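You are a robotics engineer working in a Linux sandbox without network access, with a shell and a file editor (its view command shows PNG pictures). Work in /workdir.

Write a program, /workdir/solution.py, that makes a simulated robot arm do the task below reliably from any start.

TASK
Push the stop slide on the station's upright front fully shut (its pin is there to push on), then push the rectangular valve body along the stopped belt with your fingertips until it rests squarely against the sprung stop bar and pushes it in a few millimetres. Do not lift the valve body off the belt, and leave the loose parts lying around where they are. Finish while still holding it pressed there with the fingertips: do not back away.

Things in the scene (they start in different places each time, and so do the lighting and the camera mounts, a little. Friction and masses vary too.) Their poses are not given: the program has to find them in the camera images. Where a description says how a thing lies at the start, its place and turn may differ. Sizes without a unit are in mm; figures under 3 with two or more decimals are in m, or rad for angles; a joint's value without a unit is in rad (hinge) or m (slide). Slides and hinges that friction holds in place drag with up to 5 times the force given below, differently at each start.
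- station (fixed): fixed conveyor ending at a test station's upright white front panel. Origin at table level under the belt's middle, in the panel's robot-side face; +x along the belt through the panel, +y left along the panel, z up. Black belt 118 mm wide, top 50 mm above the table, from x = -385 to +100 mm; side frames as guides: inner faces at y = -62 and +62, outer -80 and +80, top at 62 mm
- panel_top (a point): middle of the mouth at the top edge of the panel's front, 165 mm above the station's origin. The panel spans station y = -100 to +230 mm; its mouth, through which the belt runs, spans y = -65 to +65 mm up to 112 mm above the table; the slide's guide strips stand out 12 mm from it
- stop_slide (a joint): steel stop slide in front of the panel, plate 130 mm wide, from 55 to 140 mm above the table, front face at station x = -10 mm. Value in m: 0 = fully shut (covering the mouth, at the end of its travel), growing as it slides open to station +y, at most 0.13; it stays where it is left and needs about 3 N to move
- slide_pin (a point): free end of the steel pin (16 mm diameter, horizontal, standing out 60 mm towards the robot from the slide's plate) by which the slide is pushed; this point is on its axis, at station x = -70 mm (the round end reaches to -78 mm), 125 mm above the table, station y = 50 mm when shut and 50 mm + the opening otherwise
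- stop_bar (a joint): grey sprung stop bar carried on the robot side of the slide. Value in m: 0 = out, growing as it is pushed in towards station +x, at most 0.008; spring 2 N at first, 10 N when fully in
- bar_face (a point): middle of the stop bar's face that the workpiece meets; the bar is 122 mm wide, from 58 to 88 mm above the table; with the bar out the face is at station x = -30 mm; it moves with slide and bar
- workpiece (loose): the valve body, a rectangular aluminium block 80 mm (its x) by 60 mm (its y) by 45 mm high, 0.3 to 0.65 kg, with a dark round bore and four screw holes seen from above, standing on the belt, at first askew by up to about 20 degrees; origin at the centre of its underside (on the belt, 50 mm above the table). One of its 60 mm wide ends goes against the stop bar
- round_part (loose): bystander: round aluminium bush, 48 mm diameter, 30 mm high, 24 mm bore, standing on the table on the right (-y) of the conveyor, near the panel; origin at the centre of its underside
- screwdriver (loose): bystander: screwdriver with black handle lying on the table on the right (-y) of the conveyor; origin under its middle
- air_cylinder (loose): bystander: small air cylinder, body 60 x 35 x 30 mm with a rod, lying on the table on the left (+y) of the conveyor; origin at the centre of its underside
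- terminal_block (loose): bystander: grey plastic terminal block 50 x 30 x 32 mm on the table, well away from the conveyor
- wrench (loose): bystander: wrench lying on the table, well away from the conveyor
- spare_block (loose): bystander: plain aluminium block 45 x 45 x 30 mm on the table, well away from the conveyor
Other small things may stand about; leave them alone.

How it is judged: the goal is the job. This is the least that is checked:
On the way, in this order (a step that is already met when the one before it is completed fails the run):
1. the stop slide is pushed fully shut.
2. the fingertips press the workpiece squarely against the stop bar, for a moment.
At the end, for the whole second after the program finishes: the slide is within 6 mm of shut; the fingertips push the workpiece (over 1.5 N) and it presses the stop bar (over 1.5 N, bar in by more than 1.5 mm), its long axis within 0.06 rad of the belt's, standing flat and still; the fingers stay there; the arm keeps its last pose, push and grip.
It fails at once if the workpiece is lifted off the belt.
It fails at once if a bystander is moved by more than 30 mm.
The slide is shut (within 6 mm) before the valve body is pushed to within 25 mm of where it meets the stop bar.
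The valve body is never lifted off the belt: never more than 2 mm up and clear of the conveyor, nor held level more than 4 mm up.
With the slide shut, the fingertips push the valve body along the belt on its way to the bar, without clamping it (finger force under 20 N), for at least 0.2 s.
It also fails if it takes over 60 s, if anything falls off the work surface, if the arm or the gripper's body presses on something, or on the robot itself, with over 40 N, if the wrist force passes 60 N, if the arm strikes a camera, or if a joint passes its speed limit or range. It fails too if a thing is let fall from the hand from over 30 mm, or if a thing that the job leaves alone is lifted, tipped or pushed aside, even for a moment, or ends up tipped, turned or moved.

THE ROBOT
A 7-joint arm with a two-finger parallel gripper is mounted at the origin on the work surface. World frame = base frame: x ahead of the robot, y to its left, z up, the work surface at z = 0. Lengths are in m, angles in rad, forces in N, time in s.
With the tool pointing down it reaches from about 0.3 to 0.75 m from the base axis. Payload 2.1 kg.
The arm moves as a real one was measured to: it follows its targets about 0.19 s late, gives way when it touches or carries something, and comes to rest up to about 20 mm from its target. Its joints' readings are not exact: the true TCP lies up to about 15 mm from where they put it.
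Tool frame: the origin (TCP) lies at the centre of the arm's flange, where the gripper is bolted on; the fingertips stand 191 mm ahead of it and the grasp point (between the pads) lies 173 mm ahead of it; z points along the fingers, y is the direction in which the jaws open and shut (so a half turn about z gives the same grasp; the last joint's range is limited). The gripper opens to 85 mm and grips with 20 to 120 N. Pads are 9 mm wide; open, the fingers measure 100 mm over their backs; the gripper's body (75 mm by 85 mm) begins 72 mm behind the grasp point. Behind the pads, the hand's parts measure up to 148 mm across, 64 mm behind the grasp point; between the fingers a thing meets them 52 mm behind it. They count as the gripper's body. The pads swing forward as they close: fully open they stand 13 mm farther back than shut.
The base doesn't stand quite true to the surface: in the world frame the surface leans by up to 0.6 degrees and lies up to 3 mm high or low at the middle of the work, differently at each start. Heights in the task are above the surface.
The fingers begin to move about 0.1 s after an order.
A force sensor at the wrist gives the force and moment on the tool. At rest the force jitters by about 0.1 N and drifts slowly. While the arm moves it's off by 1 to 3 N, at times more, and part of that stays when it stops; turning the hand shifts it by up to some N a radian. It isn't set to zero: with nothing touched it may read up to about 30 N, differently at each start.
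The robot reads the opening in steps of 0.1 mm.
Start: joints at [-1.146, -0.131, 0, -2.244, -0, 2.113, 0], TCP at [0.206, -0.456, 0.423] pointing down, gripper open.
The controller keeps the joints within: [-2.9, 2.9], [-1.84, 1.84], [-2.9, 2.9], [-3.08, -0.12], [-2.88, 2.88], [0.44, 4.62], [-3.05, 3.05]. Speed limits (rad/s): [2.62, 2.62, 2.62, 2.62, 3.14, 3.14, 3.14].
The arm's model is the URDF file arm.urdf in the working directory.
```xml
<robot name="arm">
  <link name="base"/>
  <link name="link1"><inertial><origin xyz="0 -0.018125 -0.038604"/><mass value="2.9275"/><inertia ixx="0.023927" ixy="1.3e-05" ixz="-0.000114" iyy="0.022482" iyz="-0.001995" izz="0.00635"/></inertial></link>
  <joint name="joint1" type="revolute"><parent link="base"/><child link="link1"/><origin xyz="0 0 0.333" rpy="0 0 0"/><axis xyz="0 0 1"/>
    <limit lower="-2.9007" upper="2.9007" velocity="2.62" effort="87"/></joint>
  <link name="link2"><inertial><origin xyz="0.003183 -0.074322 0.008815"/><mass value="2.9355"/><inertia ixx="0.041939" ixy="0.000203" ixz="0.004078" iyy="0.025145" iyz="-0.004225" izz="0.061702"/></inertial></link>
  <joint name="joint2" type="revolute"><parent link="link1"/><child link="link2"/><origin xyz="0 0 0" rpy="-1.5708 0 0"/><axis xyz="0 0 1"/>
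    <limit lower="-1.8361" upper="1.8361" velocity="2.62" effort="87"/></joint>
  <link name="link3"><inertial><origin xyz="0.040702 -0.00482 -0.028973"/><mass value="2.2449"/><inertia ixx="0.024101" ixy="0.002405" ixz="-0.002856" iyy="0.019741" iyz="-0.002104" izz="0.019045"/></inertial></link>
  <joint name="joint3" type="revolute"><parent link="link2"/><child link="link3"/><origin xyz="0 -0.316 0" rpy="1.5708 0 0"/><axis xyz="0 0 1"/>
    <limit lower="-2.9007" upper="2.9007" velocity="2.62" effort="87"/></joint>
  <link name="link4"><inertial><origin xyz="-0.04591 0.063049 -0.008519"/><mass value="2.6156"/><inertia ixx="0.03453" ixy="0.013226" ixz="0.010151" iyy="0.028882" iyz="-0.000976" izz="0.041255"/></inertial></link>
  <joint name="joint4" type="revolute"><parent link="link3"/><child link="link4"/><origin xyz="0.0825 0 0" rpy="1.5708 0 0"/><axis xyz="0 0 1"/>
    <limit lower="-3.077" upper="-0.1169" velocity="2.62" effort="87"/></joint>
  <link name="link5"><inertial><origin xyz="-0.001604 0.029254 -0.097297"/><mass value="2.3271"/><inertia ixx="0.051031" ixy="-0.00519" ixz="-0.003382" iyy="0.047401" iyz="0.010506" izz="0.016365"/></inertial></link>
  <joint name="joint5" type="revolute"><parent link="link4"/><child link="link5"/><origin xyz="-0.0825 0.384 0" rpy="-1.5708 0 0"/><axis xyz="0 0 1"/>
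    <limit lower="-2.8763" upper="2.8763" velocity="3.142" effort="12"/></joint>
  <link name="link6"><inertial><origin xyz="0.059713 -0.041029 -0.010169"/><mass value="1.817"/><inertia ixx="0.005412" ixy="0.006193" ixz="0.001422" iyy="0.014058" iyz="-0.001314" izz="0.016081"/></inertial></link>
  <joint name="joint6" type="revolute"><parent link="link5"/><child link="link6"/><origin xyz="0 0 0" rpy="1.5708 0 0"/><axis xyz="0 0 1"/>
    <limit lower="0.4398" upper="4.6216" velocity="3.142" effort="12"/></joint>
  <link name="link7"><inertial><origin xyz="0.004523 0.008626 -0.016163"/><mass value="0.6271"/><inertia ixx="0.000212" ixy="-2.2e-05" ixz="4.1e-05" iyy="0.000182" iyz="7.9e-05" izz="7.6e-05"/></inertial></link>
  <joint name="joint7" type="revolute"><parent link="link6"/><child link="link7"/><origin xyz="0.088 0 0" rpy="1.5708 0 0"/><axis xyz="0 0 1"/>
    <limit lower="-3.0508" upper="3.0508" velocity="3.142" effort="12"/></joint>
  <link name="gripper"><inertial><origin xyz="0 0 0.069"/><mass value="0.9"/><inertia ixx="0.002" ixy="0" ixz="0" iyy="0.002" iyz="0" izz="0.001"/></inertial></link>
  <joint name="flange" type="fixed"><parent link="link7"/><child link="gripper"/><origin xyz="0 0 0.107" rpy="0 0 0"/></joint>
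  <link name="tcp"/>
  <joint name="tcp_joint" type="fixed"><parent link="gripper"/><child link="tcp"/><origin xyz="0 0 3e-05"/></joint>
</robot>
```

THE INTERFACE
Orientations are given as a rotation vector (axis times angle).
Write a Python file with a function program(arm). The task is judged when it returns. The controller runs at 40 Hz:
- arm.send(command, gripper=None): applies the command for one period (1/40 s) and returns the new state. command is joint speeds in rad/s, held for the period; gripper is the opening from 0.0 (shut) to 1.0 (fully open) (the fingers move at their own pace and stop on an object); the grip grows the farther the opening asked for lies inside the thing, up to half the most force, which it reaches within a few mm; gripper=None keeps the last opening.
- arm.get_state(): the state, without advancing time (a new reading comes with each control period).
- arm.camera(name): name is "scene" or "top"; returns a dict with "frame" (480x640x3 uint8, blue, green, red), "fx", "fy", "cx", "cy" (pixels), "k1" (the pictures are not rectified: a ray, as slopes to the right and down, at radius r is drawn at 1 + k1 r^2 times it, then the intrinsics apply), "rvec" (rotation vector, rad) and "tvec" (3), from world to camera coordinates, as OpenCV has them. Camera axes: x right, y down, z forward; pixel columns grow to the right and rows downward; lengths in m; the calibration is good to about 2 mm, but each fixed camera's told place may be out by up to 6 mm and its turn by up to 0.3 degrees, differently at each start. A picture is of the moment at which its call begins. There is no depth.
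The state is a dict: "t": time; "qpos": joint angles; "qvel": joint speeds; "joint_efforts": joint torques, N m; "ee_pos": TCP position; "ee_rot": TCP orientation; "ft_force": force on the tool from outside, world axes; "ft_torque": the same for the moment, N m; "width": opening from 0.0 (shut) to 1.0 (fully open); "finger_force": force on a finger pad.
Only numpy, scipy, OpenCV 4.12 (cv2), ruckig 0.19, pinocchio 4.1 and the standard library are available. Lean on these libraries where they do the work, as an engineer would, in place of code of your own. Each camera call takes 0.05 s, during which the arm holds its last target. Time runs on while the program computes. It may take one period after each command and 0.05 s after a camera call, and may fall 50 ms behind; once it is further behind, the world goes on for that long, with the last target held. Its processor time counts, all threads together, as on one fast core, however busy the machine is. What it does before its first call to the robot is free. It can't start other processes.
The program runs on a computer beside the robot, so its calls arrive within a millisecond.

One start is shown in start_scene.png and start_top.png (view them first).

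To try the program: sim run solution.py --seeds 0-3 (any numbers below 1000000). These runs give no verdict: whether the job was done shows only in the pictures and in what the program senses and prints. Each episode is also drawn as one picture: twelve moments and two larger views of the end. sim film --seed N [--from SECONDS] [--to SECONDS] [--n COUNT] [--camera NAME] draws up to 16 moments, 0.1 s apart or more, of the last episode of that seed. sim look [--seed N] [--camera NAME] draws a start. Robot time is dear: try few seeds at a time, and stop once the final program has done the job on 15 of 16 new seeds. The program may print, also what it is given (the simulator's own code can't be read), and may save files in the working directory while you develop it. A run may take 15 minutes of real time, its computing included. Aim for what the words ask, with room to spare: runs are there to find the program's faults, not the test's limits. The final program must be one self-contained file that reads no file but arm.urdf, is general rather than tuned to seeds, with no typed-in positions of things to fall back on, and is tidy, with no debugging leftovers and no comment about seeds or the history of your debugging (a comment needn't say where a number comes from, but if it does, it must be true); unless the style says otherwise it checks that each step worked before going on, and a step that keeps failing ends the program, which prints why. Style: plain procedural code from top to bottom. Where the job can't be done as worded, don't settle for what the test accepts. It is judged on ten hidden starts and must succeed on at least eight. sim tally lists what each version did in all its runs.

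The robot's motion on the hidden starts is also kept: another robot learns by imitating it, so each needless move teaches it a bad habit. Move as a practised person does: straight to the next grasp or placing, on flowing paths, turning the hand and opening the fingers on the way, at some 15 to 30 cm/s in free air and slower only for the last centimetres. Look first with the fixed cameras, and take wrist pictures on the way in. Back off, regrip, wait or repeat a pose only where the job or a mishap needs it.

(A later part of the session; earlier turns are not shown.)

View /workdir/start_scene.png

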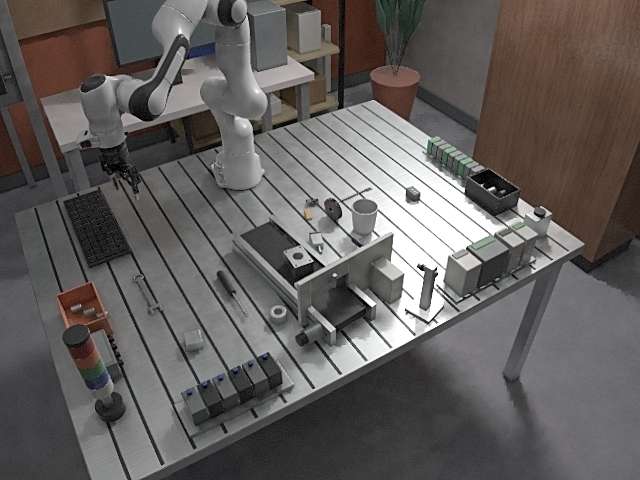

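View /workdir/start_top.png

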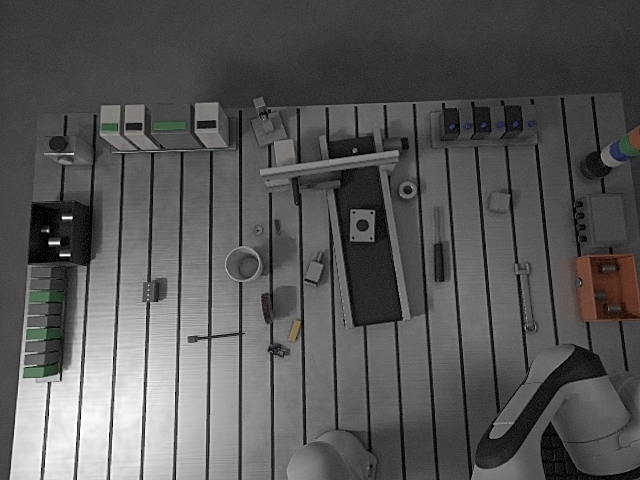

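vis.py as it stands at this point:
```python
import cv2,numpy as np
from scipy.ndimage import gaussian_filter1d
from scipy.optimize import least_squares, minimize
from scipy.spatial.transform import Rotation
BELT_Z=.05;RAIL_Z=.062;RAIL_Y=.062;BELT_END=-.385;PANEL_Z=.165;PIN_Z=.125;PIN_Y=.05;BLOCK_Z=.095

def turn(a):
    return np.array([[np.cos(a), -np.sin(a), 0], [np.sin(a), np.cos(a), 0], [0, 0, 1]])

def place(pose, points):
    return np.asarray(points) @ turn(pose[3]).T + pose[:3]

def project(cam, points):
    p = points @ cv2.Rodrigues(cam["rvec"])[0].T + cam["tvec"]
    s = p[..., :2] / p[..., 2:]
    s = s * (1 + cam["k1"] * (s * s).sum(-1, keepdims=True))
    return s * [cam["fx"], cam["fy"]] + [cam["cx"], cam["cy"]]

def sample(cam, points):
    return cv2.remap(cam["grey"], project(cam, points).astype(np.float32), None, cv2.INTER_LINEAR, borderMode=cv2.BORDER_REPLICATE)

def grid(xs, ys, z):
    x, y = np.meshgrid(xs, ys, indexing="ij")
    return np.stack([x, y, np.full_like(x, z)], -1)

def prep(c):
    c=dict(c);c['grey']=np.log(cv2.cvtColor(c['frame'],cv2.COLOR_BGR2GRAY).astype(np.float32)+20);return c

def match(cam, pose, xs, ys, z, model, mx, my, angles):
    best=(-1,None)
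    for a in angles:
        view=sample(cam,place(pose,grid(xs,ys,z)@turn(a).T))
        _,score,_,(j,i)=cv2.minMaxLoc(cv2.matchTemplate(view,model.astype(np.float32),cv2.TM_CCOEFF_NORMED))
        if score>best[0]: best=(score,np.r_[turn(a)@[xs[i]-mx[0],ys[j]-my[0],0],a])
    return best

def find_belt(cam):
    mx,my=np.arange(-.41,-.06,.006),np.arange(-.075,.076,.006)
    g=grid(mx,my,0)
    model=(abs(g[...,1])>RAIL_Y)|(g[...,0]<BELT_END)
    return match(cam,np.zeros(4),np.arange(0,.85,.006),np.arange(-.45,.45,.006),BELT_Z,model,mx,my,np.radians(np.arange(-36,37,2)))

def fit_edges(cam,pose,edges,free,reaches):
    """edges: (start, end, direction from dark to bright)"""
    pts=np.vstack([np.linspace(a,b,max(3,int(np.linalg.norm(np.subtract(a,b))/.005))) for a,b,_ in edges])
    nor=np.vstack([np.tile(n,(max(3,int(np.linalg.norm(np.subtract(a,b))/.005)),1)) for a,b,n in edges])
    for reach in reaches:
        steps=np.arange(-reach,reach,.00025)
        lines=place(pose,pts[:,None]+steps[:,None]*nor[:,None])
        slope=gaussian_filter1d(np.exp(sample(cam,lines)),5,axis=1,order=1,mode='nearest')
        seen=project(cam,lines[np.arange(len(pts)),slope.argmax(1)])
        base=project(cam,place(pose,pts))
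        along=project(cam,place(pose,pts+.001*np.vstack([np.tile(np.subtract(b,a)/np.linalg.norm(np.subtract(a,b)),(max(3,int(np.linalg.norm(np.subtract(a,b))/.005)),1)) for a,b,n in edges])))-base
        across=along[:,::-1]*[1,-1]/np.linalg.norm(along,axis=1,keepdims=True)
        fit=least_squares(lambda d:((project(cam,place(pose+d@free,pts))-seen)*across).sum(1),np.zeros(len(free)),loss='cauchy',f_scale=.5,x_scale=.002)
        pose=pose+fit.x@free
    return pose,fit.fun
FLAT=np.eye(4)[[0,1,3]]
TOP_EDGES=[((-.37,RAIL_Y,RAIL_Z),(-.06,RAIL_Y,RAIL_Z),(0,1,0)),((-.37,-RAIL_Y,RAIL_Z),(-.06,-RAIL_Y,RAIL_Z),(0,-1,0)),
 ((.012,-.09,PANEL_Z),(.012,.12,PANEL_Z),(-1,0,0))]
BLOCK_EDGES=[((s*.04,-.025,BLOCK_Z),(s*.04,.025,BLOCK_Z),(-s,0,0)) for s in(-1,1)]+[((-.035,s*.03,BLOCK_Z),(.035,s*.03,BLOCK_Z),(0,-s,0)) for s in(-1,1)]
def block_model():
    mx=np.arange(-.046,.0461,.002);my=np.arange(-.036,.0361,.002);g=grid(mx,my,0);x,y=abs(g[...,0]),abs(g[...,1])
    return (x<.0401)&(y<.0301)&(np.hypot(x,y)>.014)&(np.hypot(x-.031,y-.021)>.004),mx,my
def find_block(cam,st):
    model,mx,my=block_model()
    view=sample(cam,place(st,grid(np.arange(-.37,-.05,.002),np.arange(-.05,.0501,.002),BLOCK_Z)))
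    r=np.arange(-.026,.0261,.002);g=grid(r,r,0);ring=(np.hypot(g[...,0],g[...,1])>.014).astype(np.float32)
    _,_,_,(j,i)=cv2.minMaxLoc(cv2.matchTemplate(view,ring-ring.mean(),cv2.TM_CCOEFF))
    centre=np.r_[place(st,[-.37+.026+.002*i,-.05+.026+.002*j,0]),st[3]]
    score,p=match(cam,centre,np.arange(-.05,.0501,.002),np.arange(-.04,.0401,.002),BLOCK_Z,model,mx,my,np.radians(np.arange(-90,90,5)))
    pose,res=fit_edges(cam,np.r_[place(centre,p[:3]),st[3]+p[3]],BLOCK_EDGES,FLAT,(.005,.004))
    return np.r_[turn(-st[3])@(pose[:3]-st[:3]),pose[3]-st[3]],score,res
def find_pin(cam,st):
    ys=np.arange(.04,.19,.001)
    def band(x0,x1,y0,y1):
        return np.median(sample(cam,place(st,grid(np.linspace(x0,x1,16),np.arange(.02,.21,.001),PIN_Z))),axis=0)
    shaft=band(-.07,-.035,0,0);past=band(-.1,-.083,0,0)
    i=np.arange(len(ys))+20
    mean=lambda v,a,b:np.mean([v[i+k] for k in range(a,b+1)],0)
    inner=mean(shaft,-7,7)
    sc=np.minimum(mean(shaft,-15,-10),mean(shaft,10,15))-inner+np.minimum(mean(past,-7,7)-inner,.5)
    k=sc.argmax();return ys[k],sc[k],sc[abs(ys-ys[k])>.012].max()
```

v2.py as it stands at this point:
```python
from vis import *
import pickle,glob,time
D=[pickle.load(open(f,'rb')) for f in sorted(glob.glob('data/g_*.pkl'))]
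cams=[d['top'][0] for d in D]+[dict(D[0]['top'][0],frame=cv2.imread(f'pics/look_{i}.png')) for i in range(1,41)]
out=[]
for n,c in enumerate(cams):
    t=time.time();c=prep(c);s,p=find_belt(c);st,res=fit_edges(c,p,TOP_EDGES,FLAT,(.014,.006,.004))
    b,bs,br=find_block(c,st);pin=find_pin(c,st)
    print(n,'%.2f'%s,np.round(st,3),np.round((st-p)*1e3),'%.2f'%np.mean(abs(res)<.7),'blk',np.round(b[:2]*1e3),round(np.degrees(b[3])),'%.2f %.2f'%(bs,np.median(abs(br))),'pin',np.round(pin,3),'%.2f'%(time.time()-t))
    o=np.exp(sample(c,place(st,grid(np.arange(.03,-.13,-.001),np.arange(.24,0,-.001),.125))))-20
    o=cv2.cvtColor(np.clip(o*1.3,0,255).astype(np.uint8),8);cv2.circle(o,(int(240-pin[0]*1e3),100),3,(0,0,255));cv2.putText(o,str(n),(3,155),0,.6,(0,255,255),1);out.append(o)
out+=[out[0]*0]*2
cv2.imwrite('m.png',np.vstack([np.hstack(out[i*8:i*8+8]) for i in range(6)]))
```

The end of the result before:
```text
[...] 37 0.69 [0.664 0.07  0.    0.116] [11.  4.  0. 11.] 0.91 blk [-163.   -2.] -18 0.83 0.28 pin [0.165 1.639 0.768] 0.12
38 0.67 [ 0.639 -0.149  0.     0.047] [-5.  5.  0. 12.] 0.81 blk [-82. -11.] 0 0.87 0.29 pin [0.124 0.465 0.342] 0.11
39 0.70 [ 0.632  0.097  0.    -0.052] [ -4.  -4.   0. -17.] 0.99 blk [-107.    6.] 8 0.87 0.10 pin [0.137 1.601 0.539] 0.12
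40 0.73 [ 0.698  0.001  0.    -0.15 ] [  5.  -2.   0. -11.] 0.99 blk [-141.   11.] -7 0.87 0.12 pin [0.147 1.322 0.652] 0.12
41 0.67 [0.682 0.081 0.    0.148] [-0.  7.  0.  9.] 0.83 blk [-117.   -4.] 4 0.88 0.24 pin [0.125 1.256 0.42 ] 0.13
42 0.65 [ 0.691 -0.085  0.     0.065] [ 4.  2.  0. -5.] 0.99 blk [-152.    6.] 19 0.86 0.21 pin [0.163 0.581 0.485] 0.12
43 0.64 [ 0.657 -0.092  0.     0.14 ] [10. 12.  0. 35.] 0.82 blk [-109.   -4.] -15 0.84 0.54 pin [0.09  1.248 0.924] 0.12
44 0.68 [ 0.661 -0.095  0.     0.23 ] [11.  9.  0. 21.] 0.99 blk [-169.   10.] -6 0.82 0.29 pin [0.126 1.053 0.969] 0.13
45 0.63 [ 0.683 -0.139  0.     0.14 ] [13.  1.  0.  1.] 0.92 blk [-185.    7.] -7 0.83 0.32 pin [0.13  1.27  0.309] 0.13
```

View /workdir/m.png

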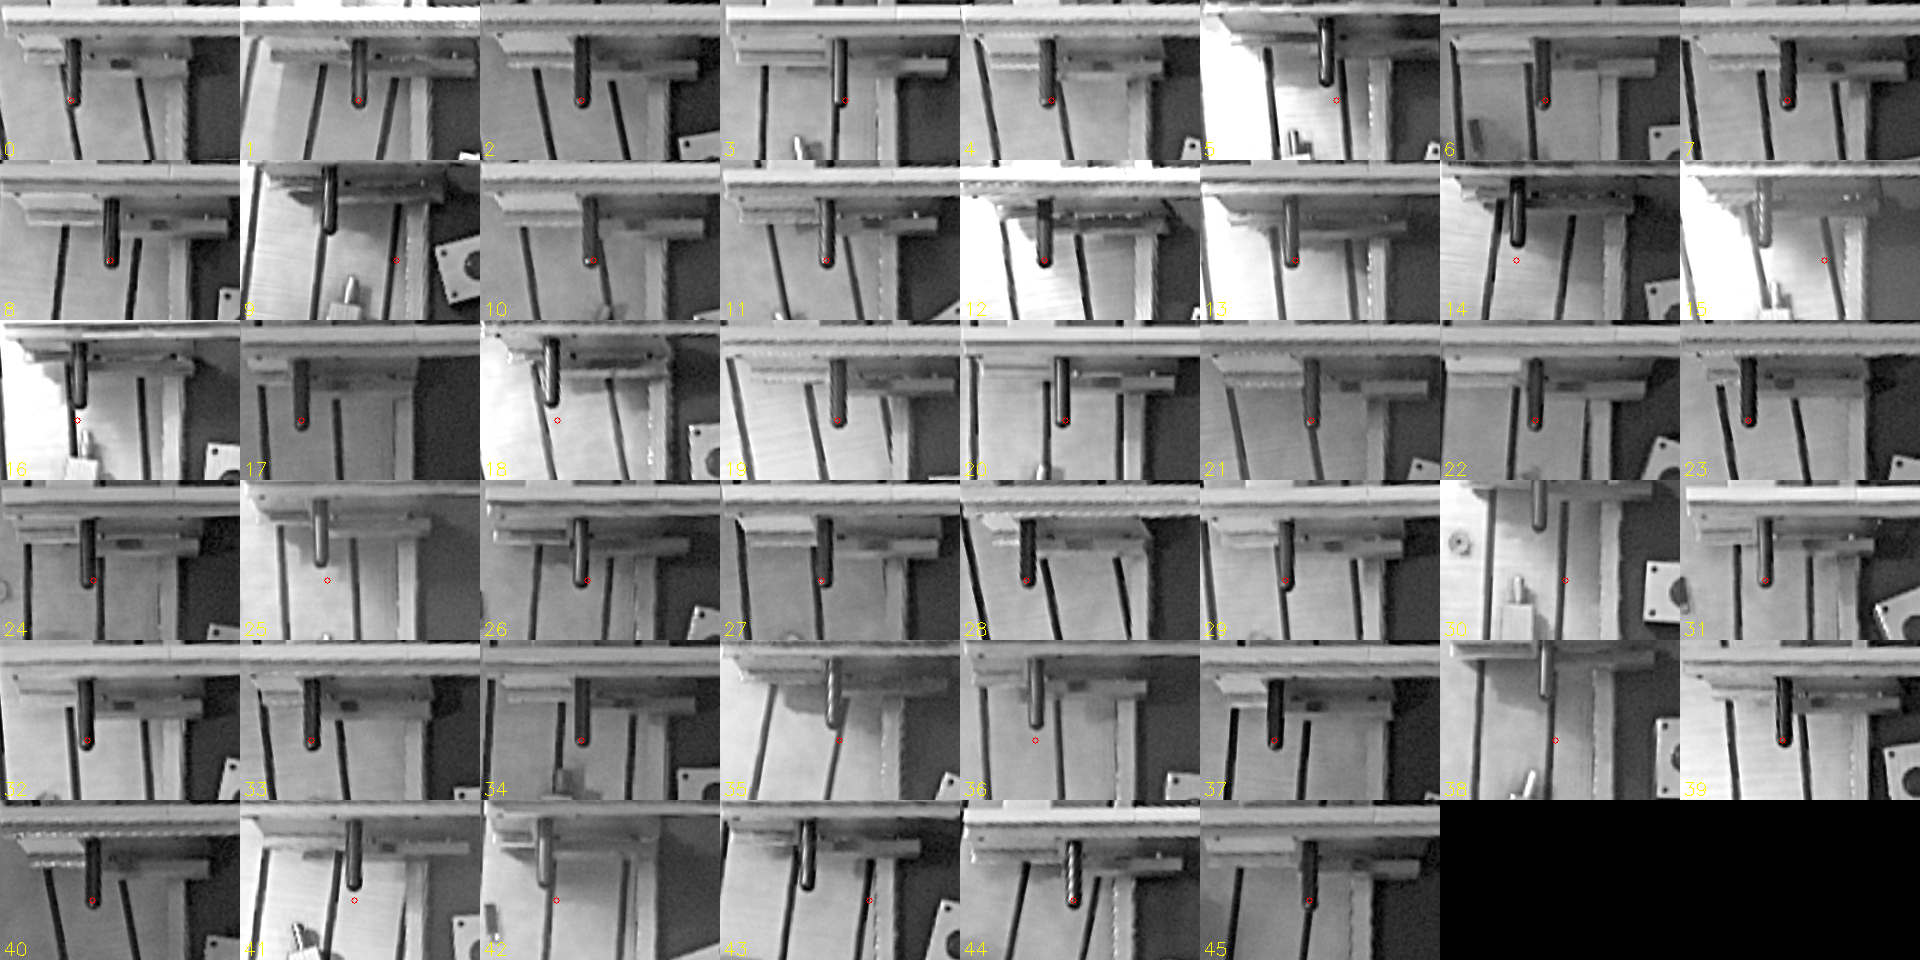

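```bash
cd /workdir; python3 - <<'E'
s=open('vis.py').read()
a=s.index('def fit_edges');b=s.index('def block_model')
s=s[:a]+'''def outline(*edges):
    """Points on straight edges (start, end, side on which it is brighter), with tangents and normals."""
    rows = []
    for start, end, bright in edges:
        span = np.subtract(end, start)
        length = np.linalg.norm(span)
        rows += [(p, span / length, bright) for p in np.linspace(start, end, max(4, round(length / .004)))]
    return np.array(rows).transpose(1, 0, 2)

def edge_scan(cam, pose, edges, shifts):
    points, _, normals = edges
    moved = points + shifts[:, None]
    step = sample(cam, place(pose, moved + .002 * normals)) - sample(cam, place(pose, moved - .002 * normals))
    return np.tanh(step / .25).mean(1)

def fit_edges(cam,pose,edges,free,reaches):
    points, tangents, normals = edges
    for reach in reaches:
        lines=place(pose,points[:,None]+np.arange(-reach,reach,.00025)[:,None]*normals[:,None])
        slope=gaussian_filter1d(np.exp(sample(cam,lines)),5,axis=1,order=1,mode='nearest')
        seen=project(cam,lines[np.arange(len(points)),slope.argmax(1)])
        along=project(cam,place(pose,points+.001*tangents))-project(cam,place(pose,points))
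        across=along[:,::-1]*[1,-1]/np.linalg.norm(along,axis=1,keepdims=True)
        fit=least_squares(lambda d:((project(cam,place(pose+d@free,points))-seen)*across).sum(1),np.zeros(len(free)),loss='soft_l1',f_scale=.3,x_scale=.002)
        pose=pose+fit.x@free
    return pose,fit.fun
FLAT=np.eye(4)[[0,1,3]]
RAILS=[((-.37,s*RAIL_Y,RAIL_Z),(-.06,s*RAIL_Y,RAIL_Z),(0,s,0)) for s in(-1,1)]
PANEL_BACK=((.012,-.05,PANEL_Z),(.012,.05,PANEL_Z),(-1,0,0))
BELT_ENDS=[((x,-.05,.04),(x,.05,.04),(np.sign(x),0,0)) for x in (BELT_END,.1)]
BLOCK_EDGES=outline(*[((s*.04,-.025,BLOCK_Z),(s*.04,.025,BLOCK_Z),(-s,0,0)) for s in(-1,1)],*[((-.035,s*.03,BLOCK_Z),(.035,s*.03,BLOCK_Z),(0,-s,0)) for s in(-1,1)])
PIN_EDGES=outline(*[((-.07,s*.008,PIN_Z),(-.025,s*.008,PIN_Z),(0,s,0)) for s in(-1,1)],
  *[((-.0705-.0075*np.sin(a),.0075*np.cos(a),PIN_Z),(-.0705-.0075*np.sin(a+.7),.0075*np.cos(a+.7),PIN_Z),(-np.sin(a+.35),np.cos(a+.35),0)) for a in (.42,1.22,2.02)])
def find_station(cam):
    s,pose=find_belt(cam)
    pose,_=fit_edges(cam,pose,outline(*RAILS),FLAT[1:],(.014,.006))
    shifts=np.outer(np.arange(-.1,.1,.001),[1,0,0])
    sc=edge_scan(cam,pose,outline(PANEL_BACK,*BELT_ENDS),shifts)
    pose[:3]=place(pose,shifts[sc.argmax()])
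    pose,res=fit_edges(cam,pose,outline(*RAILS,PANEL_BACK),FLAT,(.006,.004))
    return pose,res,sc.max(),sc[abs(np.arange(len(sc))-sc.argmax())>8].max()
'''+s[b:s.index('def find_pin')]+'''def find_pin(cam,st):
    ys=np.arange(.045,.19,.001)
    sc=edge_scan(cam,st,PIN_EDGES,np.outer(ys,[0,1,0]))
    k=sc.argmax();return ys[k],sc[k],sc[abs(ys-ys[k])>.012].max()
'''
open('vis.py','w').write(s)
s=open('v2.py').read()
s=s.replace("s,p=find_belt(c);st,res=fit_edges(c,p,TOP_EDGES,FLAT,(.014,.006,.004))","st,res,s,s2=find_station(c)").replace("np.round((st-p)*1e3)","'%.2f'%s2")
open('v2.py','w').write(s)
E
python3 v2.py
```

View /workdir/m.png

```text
0 0.92 [ 0.647 -0.036  0.    -0.165] 0.36 0.81 blk [-154.   -1.] -89 0.86 0.10 pin [0.169 0.836 0.528] 0.14
1 0.96 [0.604 0.149 0.    0.18 ] 0.34 0.99 blk [-160.   -3.] -4 0.84 0.12 pin [0.121 0.974 0.446] 0.15
2 0.95 [ 0.704 -0.046  0.    -0.198] 0.45 0.93 blk [-136.    9.] 9 0.87 0.10 pin [0.139 0.98  0.418] 0.14
3 0.88 [ 0.677 -0.127  0.     0.03 ] 0.41 0.97 blk [-171.   -1.] -14 0.85 0.19 pin [0.121 0.946 0.393] 0.13
4 0.96 [ 0.709 -0.009  0.    -0.173] 0.38 0.99 blk [-145.   -4.] -13 0.87 0.10 pin [0.153 0.924 0.426] 0.13
5 0.92 [ 0.705  0.039  0.    -0.089] 0.42 0.99 blk [-173.   -4.] -19 0.86 0.10 pin [0.114 0.939 0.575] 0.11
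6 0.61 [ 0.66  -0.08   0.    -0.048] 0.31 0.96 blk [-130.   -2.] 4 0.87 0.31 pin [0.137 0.791 0.407] 0.13
7 0.43 [ 0.706  0.027  0.    -0.123] 0.39 1.00 blk [-163.    9.] 13 0.84 0.23 pin [0.131 0.752 0.38 ] 0.13
8 0.59 [0.682 0.128 0.    0.108] 0.39 0.98 blk [-134.   -4.] -5 0.87 0.32 pin [0.129 0.993 0.407] 0.12
9 0.96 [0.618 0.066 0.    0.149] 0.43 0.95 blk [-104.    2.] -75 0.87 0.09 pin [0.152 0.913 0.371] 0.12
10 0.63 [ 0.74  -0.054  0.    -0.152] 0.38 0.83 blk [-150.  -10.] 13 0.87 0.18 pin [0.13  0.878 0.367] 0.14
11 0.93 [ 0.609 -0.143  0.    -0.166] 0.37 0.93 blk [-155.   -1.] 35 0.87 0.10 pin [0.134 0.925 0.387] 0.13
12 0.59 [ 0.634  0.166  0.    -0.116] 0.40 0.99 blk [-160.   -7.] -16 0.87 0.11 pin [0.156 0.987 0.319] 0.14
13 0.60 [ 0.721  0.042  0.    -0.068] 0.47 1.00 blk [-173.   11.] -20 0.88 0.09 pin [0.15  0.874 0.597] 0.16
14 0.61 [0.653 0.046 0.    0.14 ] 0.42 0.93 blk [-145.    1.] 8 0.84 0.20 pin [0.163 0.979 0.467] 0.15
15 0.76 [ 0.661 -0.053  0.    -0.182] 0.40 1.00 blk [-202.   -4.] -6 0.85 0.09 pin [0.156 0.683 0.334] 0.13
16 0.92 [ 0.616 -0.051  0.    -0.029] 0.37 0.93 blk [-150.    7.] -5 0.87 0.10 pin [0.162 0.465 0.397] 0.12
17 0.57 [ 0.677 -0.171  0.    -0.061] 0.37 0.98 blk [-168.   -2.] 4 0.87 0.34 pin [0.179 0.679 0.488] 0.13
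18 0.54 [ 0.713  0.003  0.    -0.174] 0.39 0.97 blk [-127.    2.] 3 0.83 0.17 pin [0.17  0.611 0.535] 0.14
19 0.74 [ 0.683  0.066  0.    -0.159] 0.36 1.00 blk [-160.    5.] 1 0.88 0.10 pin [0.122 0.993 0.446] 0.14
20 0.57 [0.635 0.002 0.    0.027] 0.41 0.78 blk [-186.   -3.] -20 0.88 0.12 pin [0.138 0.985 0.622] 0.14
21 0.38 [ 0.702  0.024  0.    -0.133] 0.36 0.86 blk [-147.   11.] -16 0.87 0.21 pin [0.129 0.803 0.322] 0.13
22 0.63 [ 0.683 -0.181  0.     0.084] 0.37 0.67 blk [-127.    3.] -18 0.82 0.53 pin [0.145 0.601 0.353] 0.14
23 0.57 [ 0.724  0.003  0.    -0.16 ] 0.43 1.00 blk [-142.    8.] -12 0.87 0.10 pin [0.171 0.999 0.468] 0.14
24 0.53 [ 0.641 -0.093  0.    -0.006] 0.35 0.98 blk [-153.    5.] -8 0.85 0.21 pin [0.153 0.98  0.508] 0.15
25 0.70 [ 0.683 -0.131  0.    -0.014] 0.32 0.98 blk [-229.    4.] -11 0.87 0.11 pin [0.161 0.854 0.433] 0.17
26 0.42 [ 0.615 -0.127  0.     0.069] 0.40 0.76 blk [-105.   16.] -16 0.29 0.51 pin [0.061 0.508 0.42 ] 0.14
27 0.69 [ 0.705 -0.026  0.    -0.075] 0.36 0.80 blk [-179.   -8.] 6 0.89 0.10 pin [0.134 0.403 0.372] 0.14
28 0.80 [ 0.698  0.031  0.    -0.18 ] 0.40 0.99 blk [-172.   -4.] 18 0.87 0.11 pin [0.173 0.994 0.591] 0.13
29 0.39 [ 0.68 -0.04  0.   -0.06] 0.36 0.92 blk [-209.    0.] 78 0.85 0.39 pin [0.148 0.429 0.377] 0.13
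30 0.44 [ 0.63  -0.043  0.     0.082] 0.36 0.85 blk [-115.   -6.] 87 0.83 0.28 pin [0.12  0.467 0.414] 0.13
31 0.93 [ 0.637 -0.105  0.    -0.019] 0.37 0.91 blk [-115.    1.] 22 0.83 0.09 pin [0.156 0.937 0.408] 0.13
32 0.50 [ 0.703 -0.023  0.    -0.036] 0.39 0.84 blk [-126.   -8.] -12 0.85 0.36 pin [0.154 0.711 0.445] 0.13
33 0.36 [ 0.682 -0.015  0.    -0.106] 0.35 0.74 blk [-113.   -3.] 1 0.84 0.44 pin [0.051 0.531 0.46 ] 0.13
34 0.86 [0.63  0.051 0.    0.056] 0.35 0.96 blk [-122.    5.] -89 0.87 0.10 pin [0.138 0.99  0.42 ] 0.13
35 0.57 [0.643 0.033 0.    0.213] 0.35 0.73 blk [-167.   -0.] -20 0.85 0.31 pin [0.12  0.587 0.257] 0.16
36 0.44 [ 0.71  -0.132  0.    -0.037] 0.43 1.00 blk [-157.    3.] -4 0.85 0.38 pin [0.165 0.906 0.379] 0.13
37 0.51 [0.664 0.069 0.    0.112] 0.36 0.90 blk [-163.   -1.] -18 0.83 0.29 pin [0.164 0.812 0.485] 0.13
38 0.53 [ 0.687 -0.147  0.     0.047] 0.34 0.99 blk [-131.  -10.] 0 0.87 0.29 pin [0.128 0.43  0.312] 0.13
39 0.86 [ 0.632  0.097  0.    -0.053] 0.35 0.99 blk [-107.    6.] 8 0.86 0.12 pin [0.136 1.    0.367] 0.13
40 0.87 [ 0.698  0.     0.    -0.151] 0.43 1.00 blk [-142.   11.] -7 0.87 0.13 pin [0.148 0.926 0.437] 0.13
41 0.42 [0.682 0.08  0.    0.145] 0.38 0.86 blk [-117.   -4.] 4 0.88 0.23 pin [0.127 0.481 0.431] 0.13
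42 0.34 [ 0.634 -0.089  0.     0.065] 0.33 0.87 blk [-95.   6.] 19 0.86 0.21 pin [0.058 0.501 0.442] 0.13
43 0.44 [ 0.597 -0.103  0.     0.125] 0.39 0.57 blk [-100.   15.] -21 0.31 0.77 pin [0.063 0.629 0.451] 0.14
44 0.76 [ 0.661 -0.095  0.     0.228] 0.44 0.98 blk [-169.   10.] -7 0.83 0.37 pin [0.128 0.978 0.367] 0.12
45 0.39 [ 0.674 -0.141  0.     0.137] 0.38 0.94 blk [-176.    8.] -6 0.83 0.44 pin [0.131 0.827 0.623] 0.12
```

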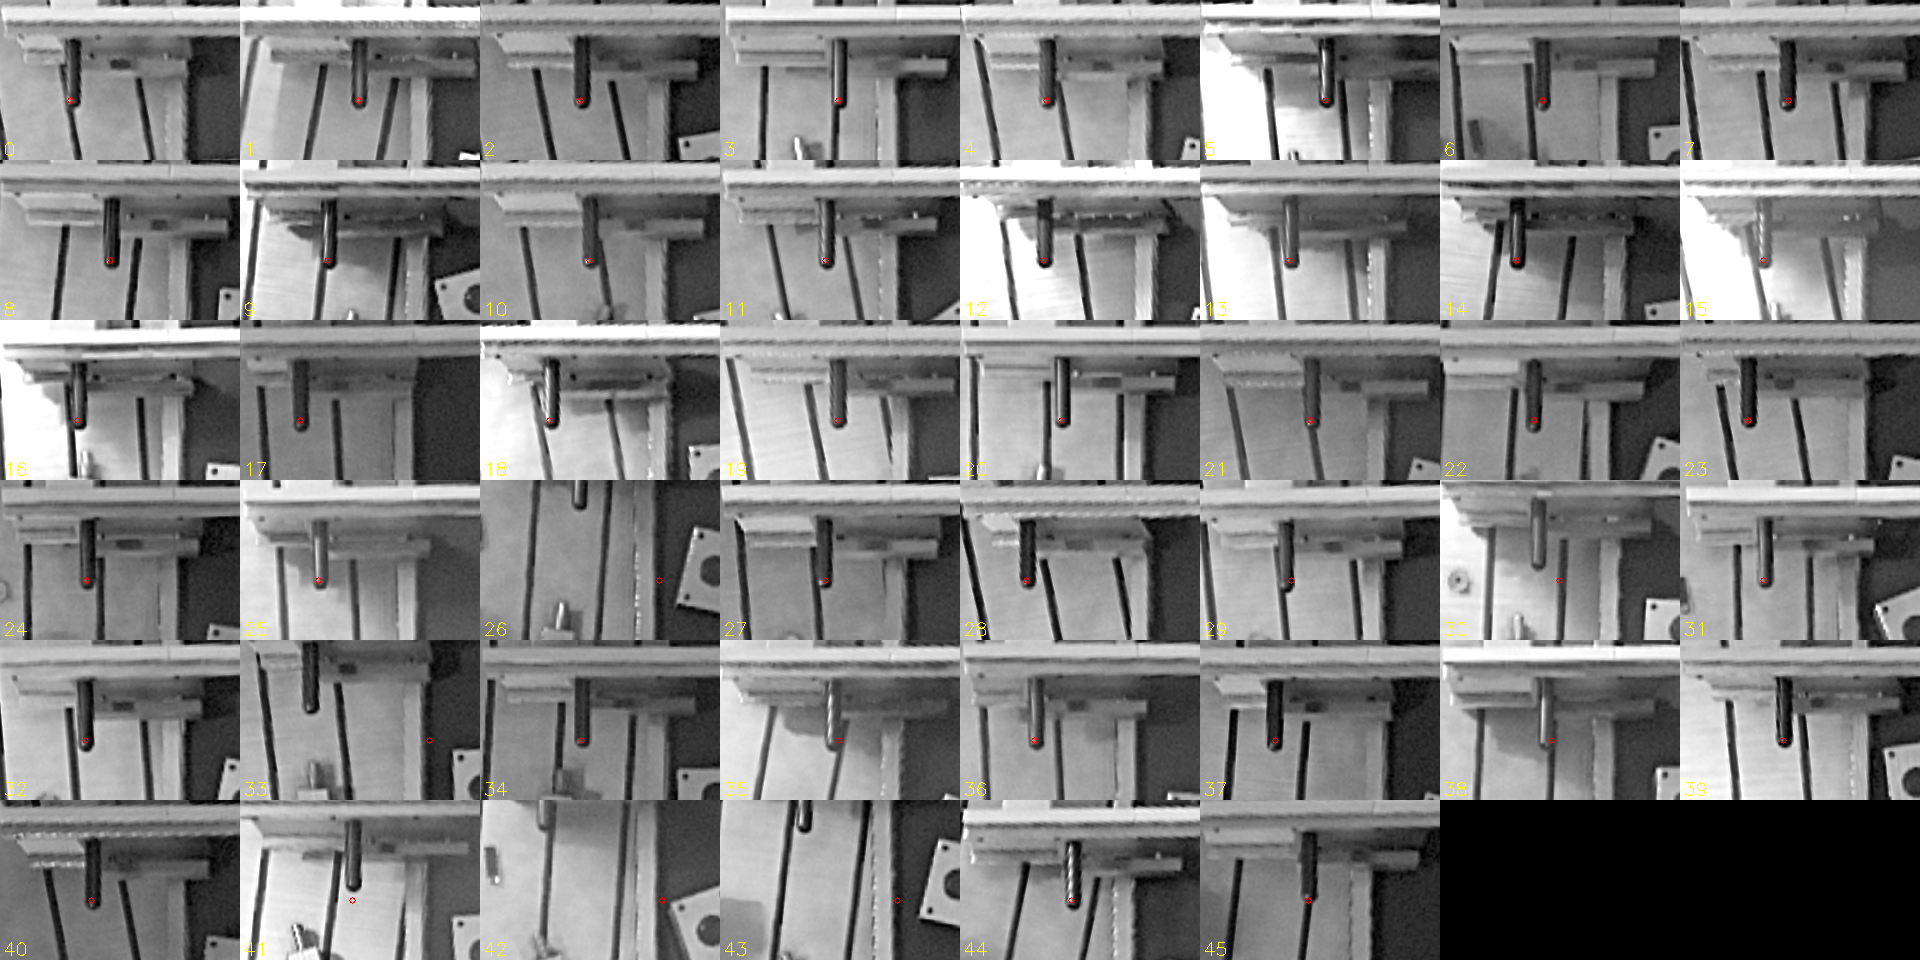

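```bash
cd /workdir; cat > mot.py <<'E'
import pinocchio as pin, pickle
from ruckig import InputParameter, Ruckig, Trajectory
from scipy.interpolate import BSpline
from types import SimpleNamespace
from collections import deque
DT=1/40;TIP=.191
MODEL=pin.buildModelFromUrdf('arm.urdf');DATA=MODEL.createData();TCP=MODEL.getFrameId('tcp')
DOWN=np.diag([1.,-1,-1])
LOG=[];PICS=[]
def tip_pose(q,st):
    pin.framesForwardKinematics(MODEL,DATA,q);T=DATA.oMf[TCP]
    R=turn(-st[3])@T.rotation
    return np.r_[turn(-st[3])@(T.translation-st[:3])+TIP*R[:,2],np.arctan2(R[1,0],R[0,0])]
def ik(q,st,pose):
    R=turn(st[3]+pose[3])@DOWN;p=place(st,pose[:3])-TIP*R[:,2];q=q.copy();use=[0,1,3,4,5,6]
    for _ in range(3):
        J=pin.computeFrameJacobian(MODEL,DATA,q,TCP,pin.LOCAL_WORLD_ALIGNED);pin.framesForwardKinematics(MODEL,DATA,q);T=DATA.oMf[TCP]
        q[use]+=np.linalg.solve(J[:,use],np.r_[p-T.translation,pin.log3(R@T.rotation.T)])
    return q
def step(r,pose,grip=None):
    r.pose=np.array(pose,float);r.ref=ik(r.ref,r.st,r.pose);r.hist.append(r.ref)
    r.bias+=r.ki*DT*(r.hist[0]-r.s['qpos'])
    v=np.clip((r.ref+r.bias-r.cmd)/DT,-2,2);r.cmd=r.cmd+v*DT
    r.s=r.arm.send(v,grip);r.tip=tip_pose(r.s['qpos'],r.st);r.f=turn(-r.st[3])@r.s['ft_force']
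    LOG.append(dict(r.s,pose=r.pose,tip=r.tip,f=r.f,cmd=r.cmd,ref=r.ref,ctip=tip_pose(r.cmd,r.st)))
def path(points,speed,v0=0,v1=0,acc=.6):
    points=np.array(points,float);k=min(3,len(points)-1)
    curve=BSpline(np.r_[[0]*k,np.linspace(0,1,len(points)-k+1),[1]*k],points,k)(np.linspace(0,1,200))
    s=np.r_[0,np.cumsum(np.linalg.norm(np.diff(curve,axis=0)*[1,1,1,.15],axis=1))]
    i=InputParameter(1);i.current_velocity=[v0];i.target_position=[s[-1]];i.target_velocity=[v1];i.max_velocity=[speed];i.max_acceleration=[acc];i.max_jerk=[4.]
    tr=Trajectory(1);Ruckig(1).calculate(i,tr)
    u=[tr.at_time(min(t,tr.duration))[0][0] for t in np.arange(DT,tr.duration+DT,DT)]
    return np.array([np.interp(u,s,c) for c in curve.T]).T
def snap(r,name):
    PICS.append(dict(name=name,s=r.s,tip=r.tip,top=r.arm.camera('top'),scene=r.arm.camera('scene')))
def hold(r,t,grip=None):
    for _ in range(round(t/DT)):step(r,r.pose,grip)
def start(arm,st):
    s=arm.get_state();q=s['qpos'].copy()
    return SimpleNamespace(arm=arm,st=st,s=s,ref=q.copy(),cmd=q.copy(),bias=np.zeros(7),hist=deque([q]*8,8),ki=0,pose=tip_pose(q,st),tip=tip_pose(q,st))
E
cat > e1.py <<'E'
def program(arm):
    top=prep(arm.camera('top'));st,*_=find_station(top);b=find_block(top,st)[0];py=find_pin(top,st)[0]
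    print(st,b,py)
    r=start(arm,st);snap(r,'start')
    try:
        go=lambda pts,v,g=None:[step(r,p,g) for p in path([r.pose]+pts,v)]
        go([[-.15,py+.035,.22,0],[-.052,py+.035,.2,0]],.28,0.);hold(r,.8);r.ki=2;hold(r,1.);snap(r,'above')
        go([[-.052,py+.035,.107,0]],.12);hold(r,.4);snap(r,'down');hold(r,.1)
        f0=r.f.copy();p=r.pose.copy();r.ki=0
        while p[1]>-.0:
            p[1]-=DT*(.06 if r.tip[1]>.095 else .02);step(r,p)
            if np.linalg.norm(r.f-f0)>24:break
        hold(r,.5);snap(r,'shut')
        go([[-.052,r.tip[1]+.02,.107,0],[-.08,r.tip[1]+.02,.16,0],[-.2,0.,.15,0]],.15);r.ki=2;hold(r,.8);snap(r,'mid')
        hold(r,.8,.4);snap(r,'mid.4');hold(r,.8,1.);snap(r,'mid1')
        go([[-.2,0,.15,1.2]],.15);hold(r,.5);snap(r,'mid1t')
    finally:
        pickle.dump(dict(log=LOG,pics=PICS,st=st,b=b,py=py),open('data/e1_%d.pkl'%(st[0]*1000),'wb'))
E
cat vis.py mot.py e1.py > x1.py; sim run x1.py --seeds 0-1; ls data pics | grep -v look
```

```text
seed 0: ran (20.55 s, 0.07 s of it while the program computed)
  peaks (forces smoothed over 0.04 s; joint_speed as a share of its limit): {'wrist_N': 25.04, 'joint_speed': 0.35}
  printed:
    [ 0.70357369 -0.04615565  0.         -0.19778519] [-0.13556016  0.00909001  0.          0.16049847] 0.13900000000000007
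seed 1: ran (20.94 s, 0.07 s of it while the program computed)
  peaks (forces smoothed over 0.04 s; joint_speed as a share of its limit): {'wrist_N': 24.44, 'joint_speed': 0.34}
  printed:
    [0.60370015 0.14871636 0.         0.18021991] [-0.16016321 -0.00267369  0.         -0.06658437] 0.12100000000000007
seed 0 drawn, picture: /workdir/pics/film_8_0.png
seed 1 drawn, picture: /workdir/pics/film_8_1.png
2 run
data:
e1_603.pkl
e1_703.pkl
g_1799220863129425616.pkl
g_1799220863143219326.pkl
g_1799220863164117754.pkl
g_1799220863185356463.pkl
g_1799220868743436142.pkl
g_1799220868793858449.pkl

pics:
film_8_0.png
film_8_1.png
```

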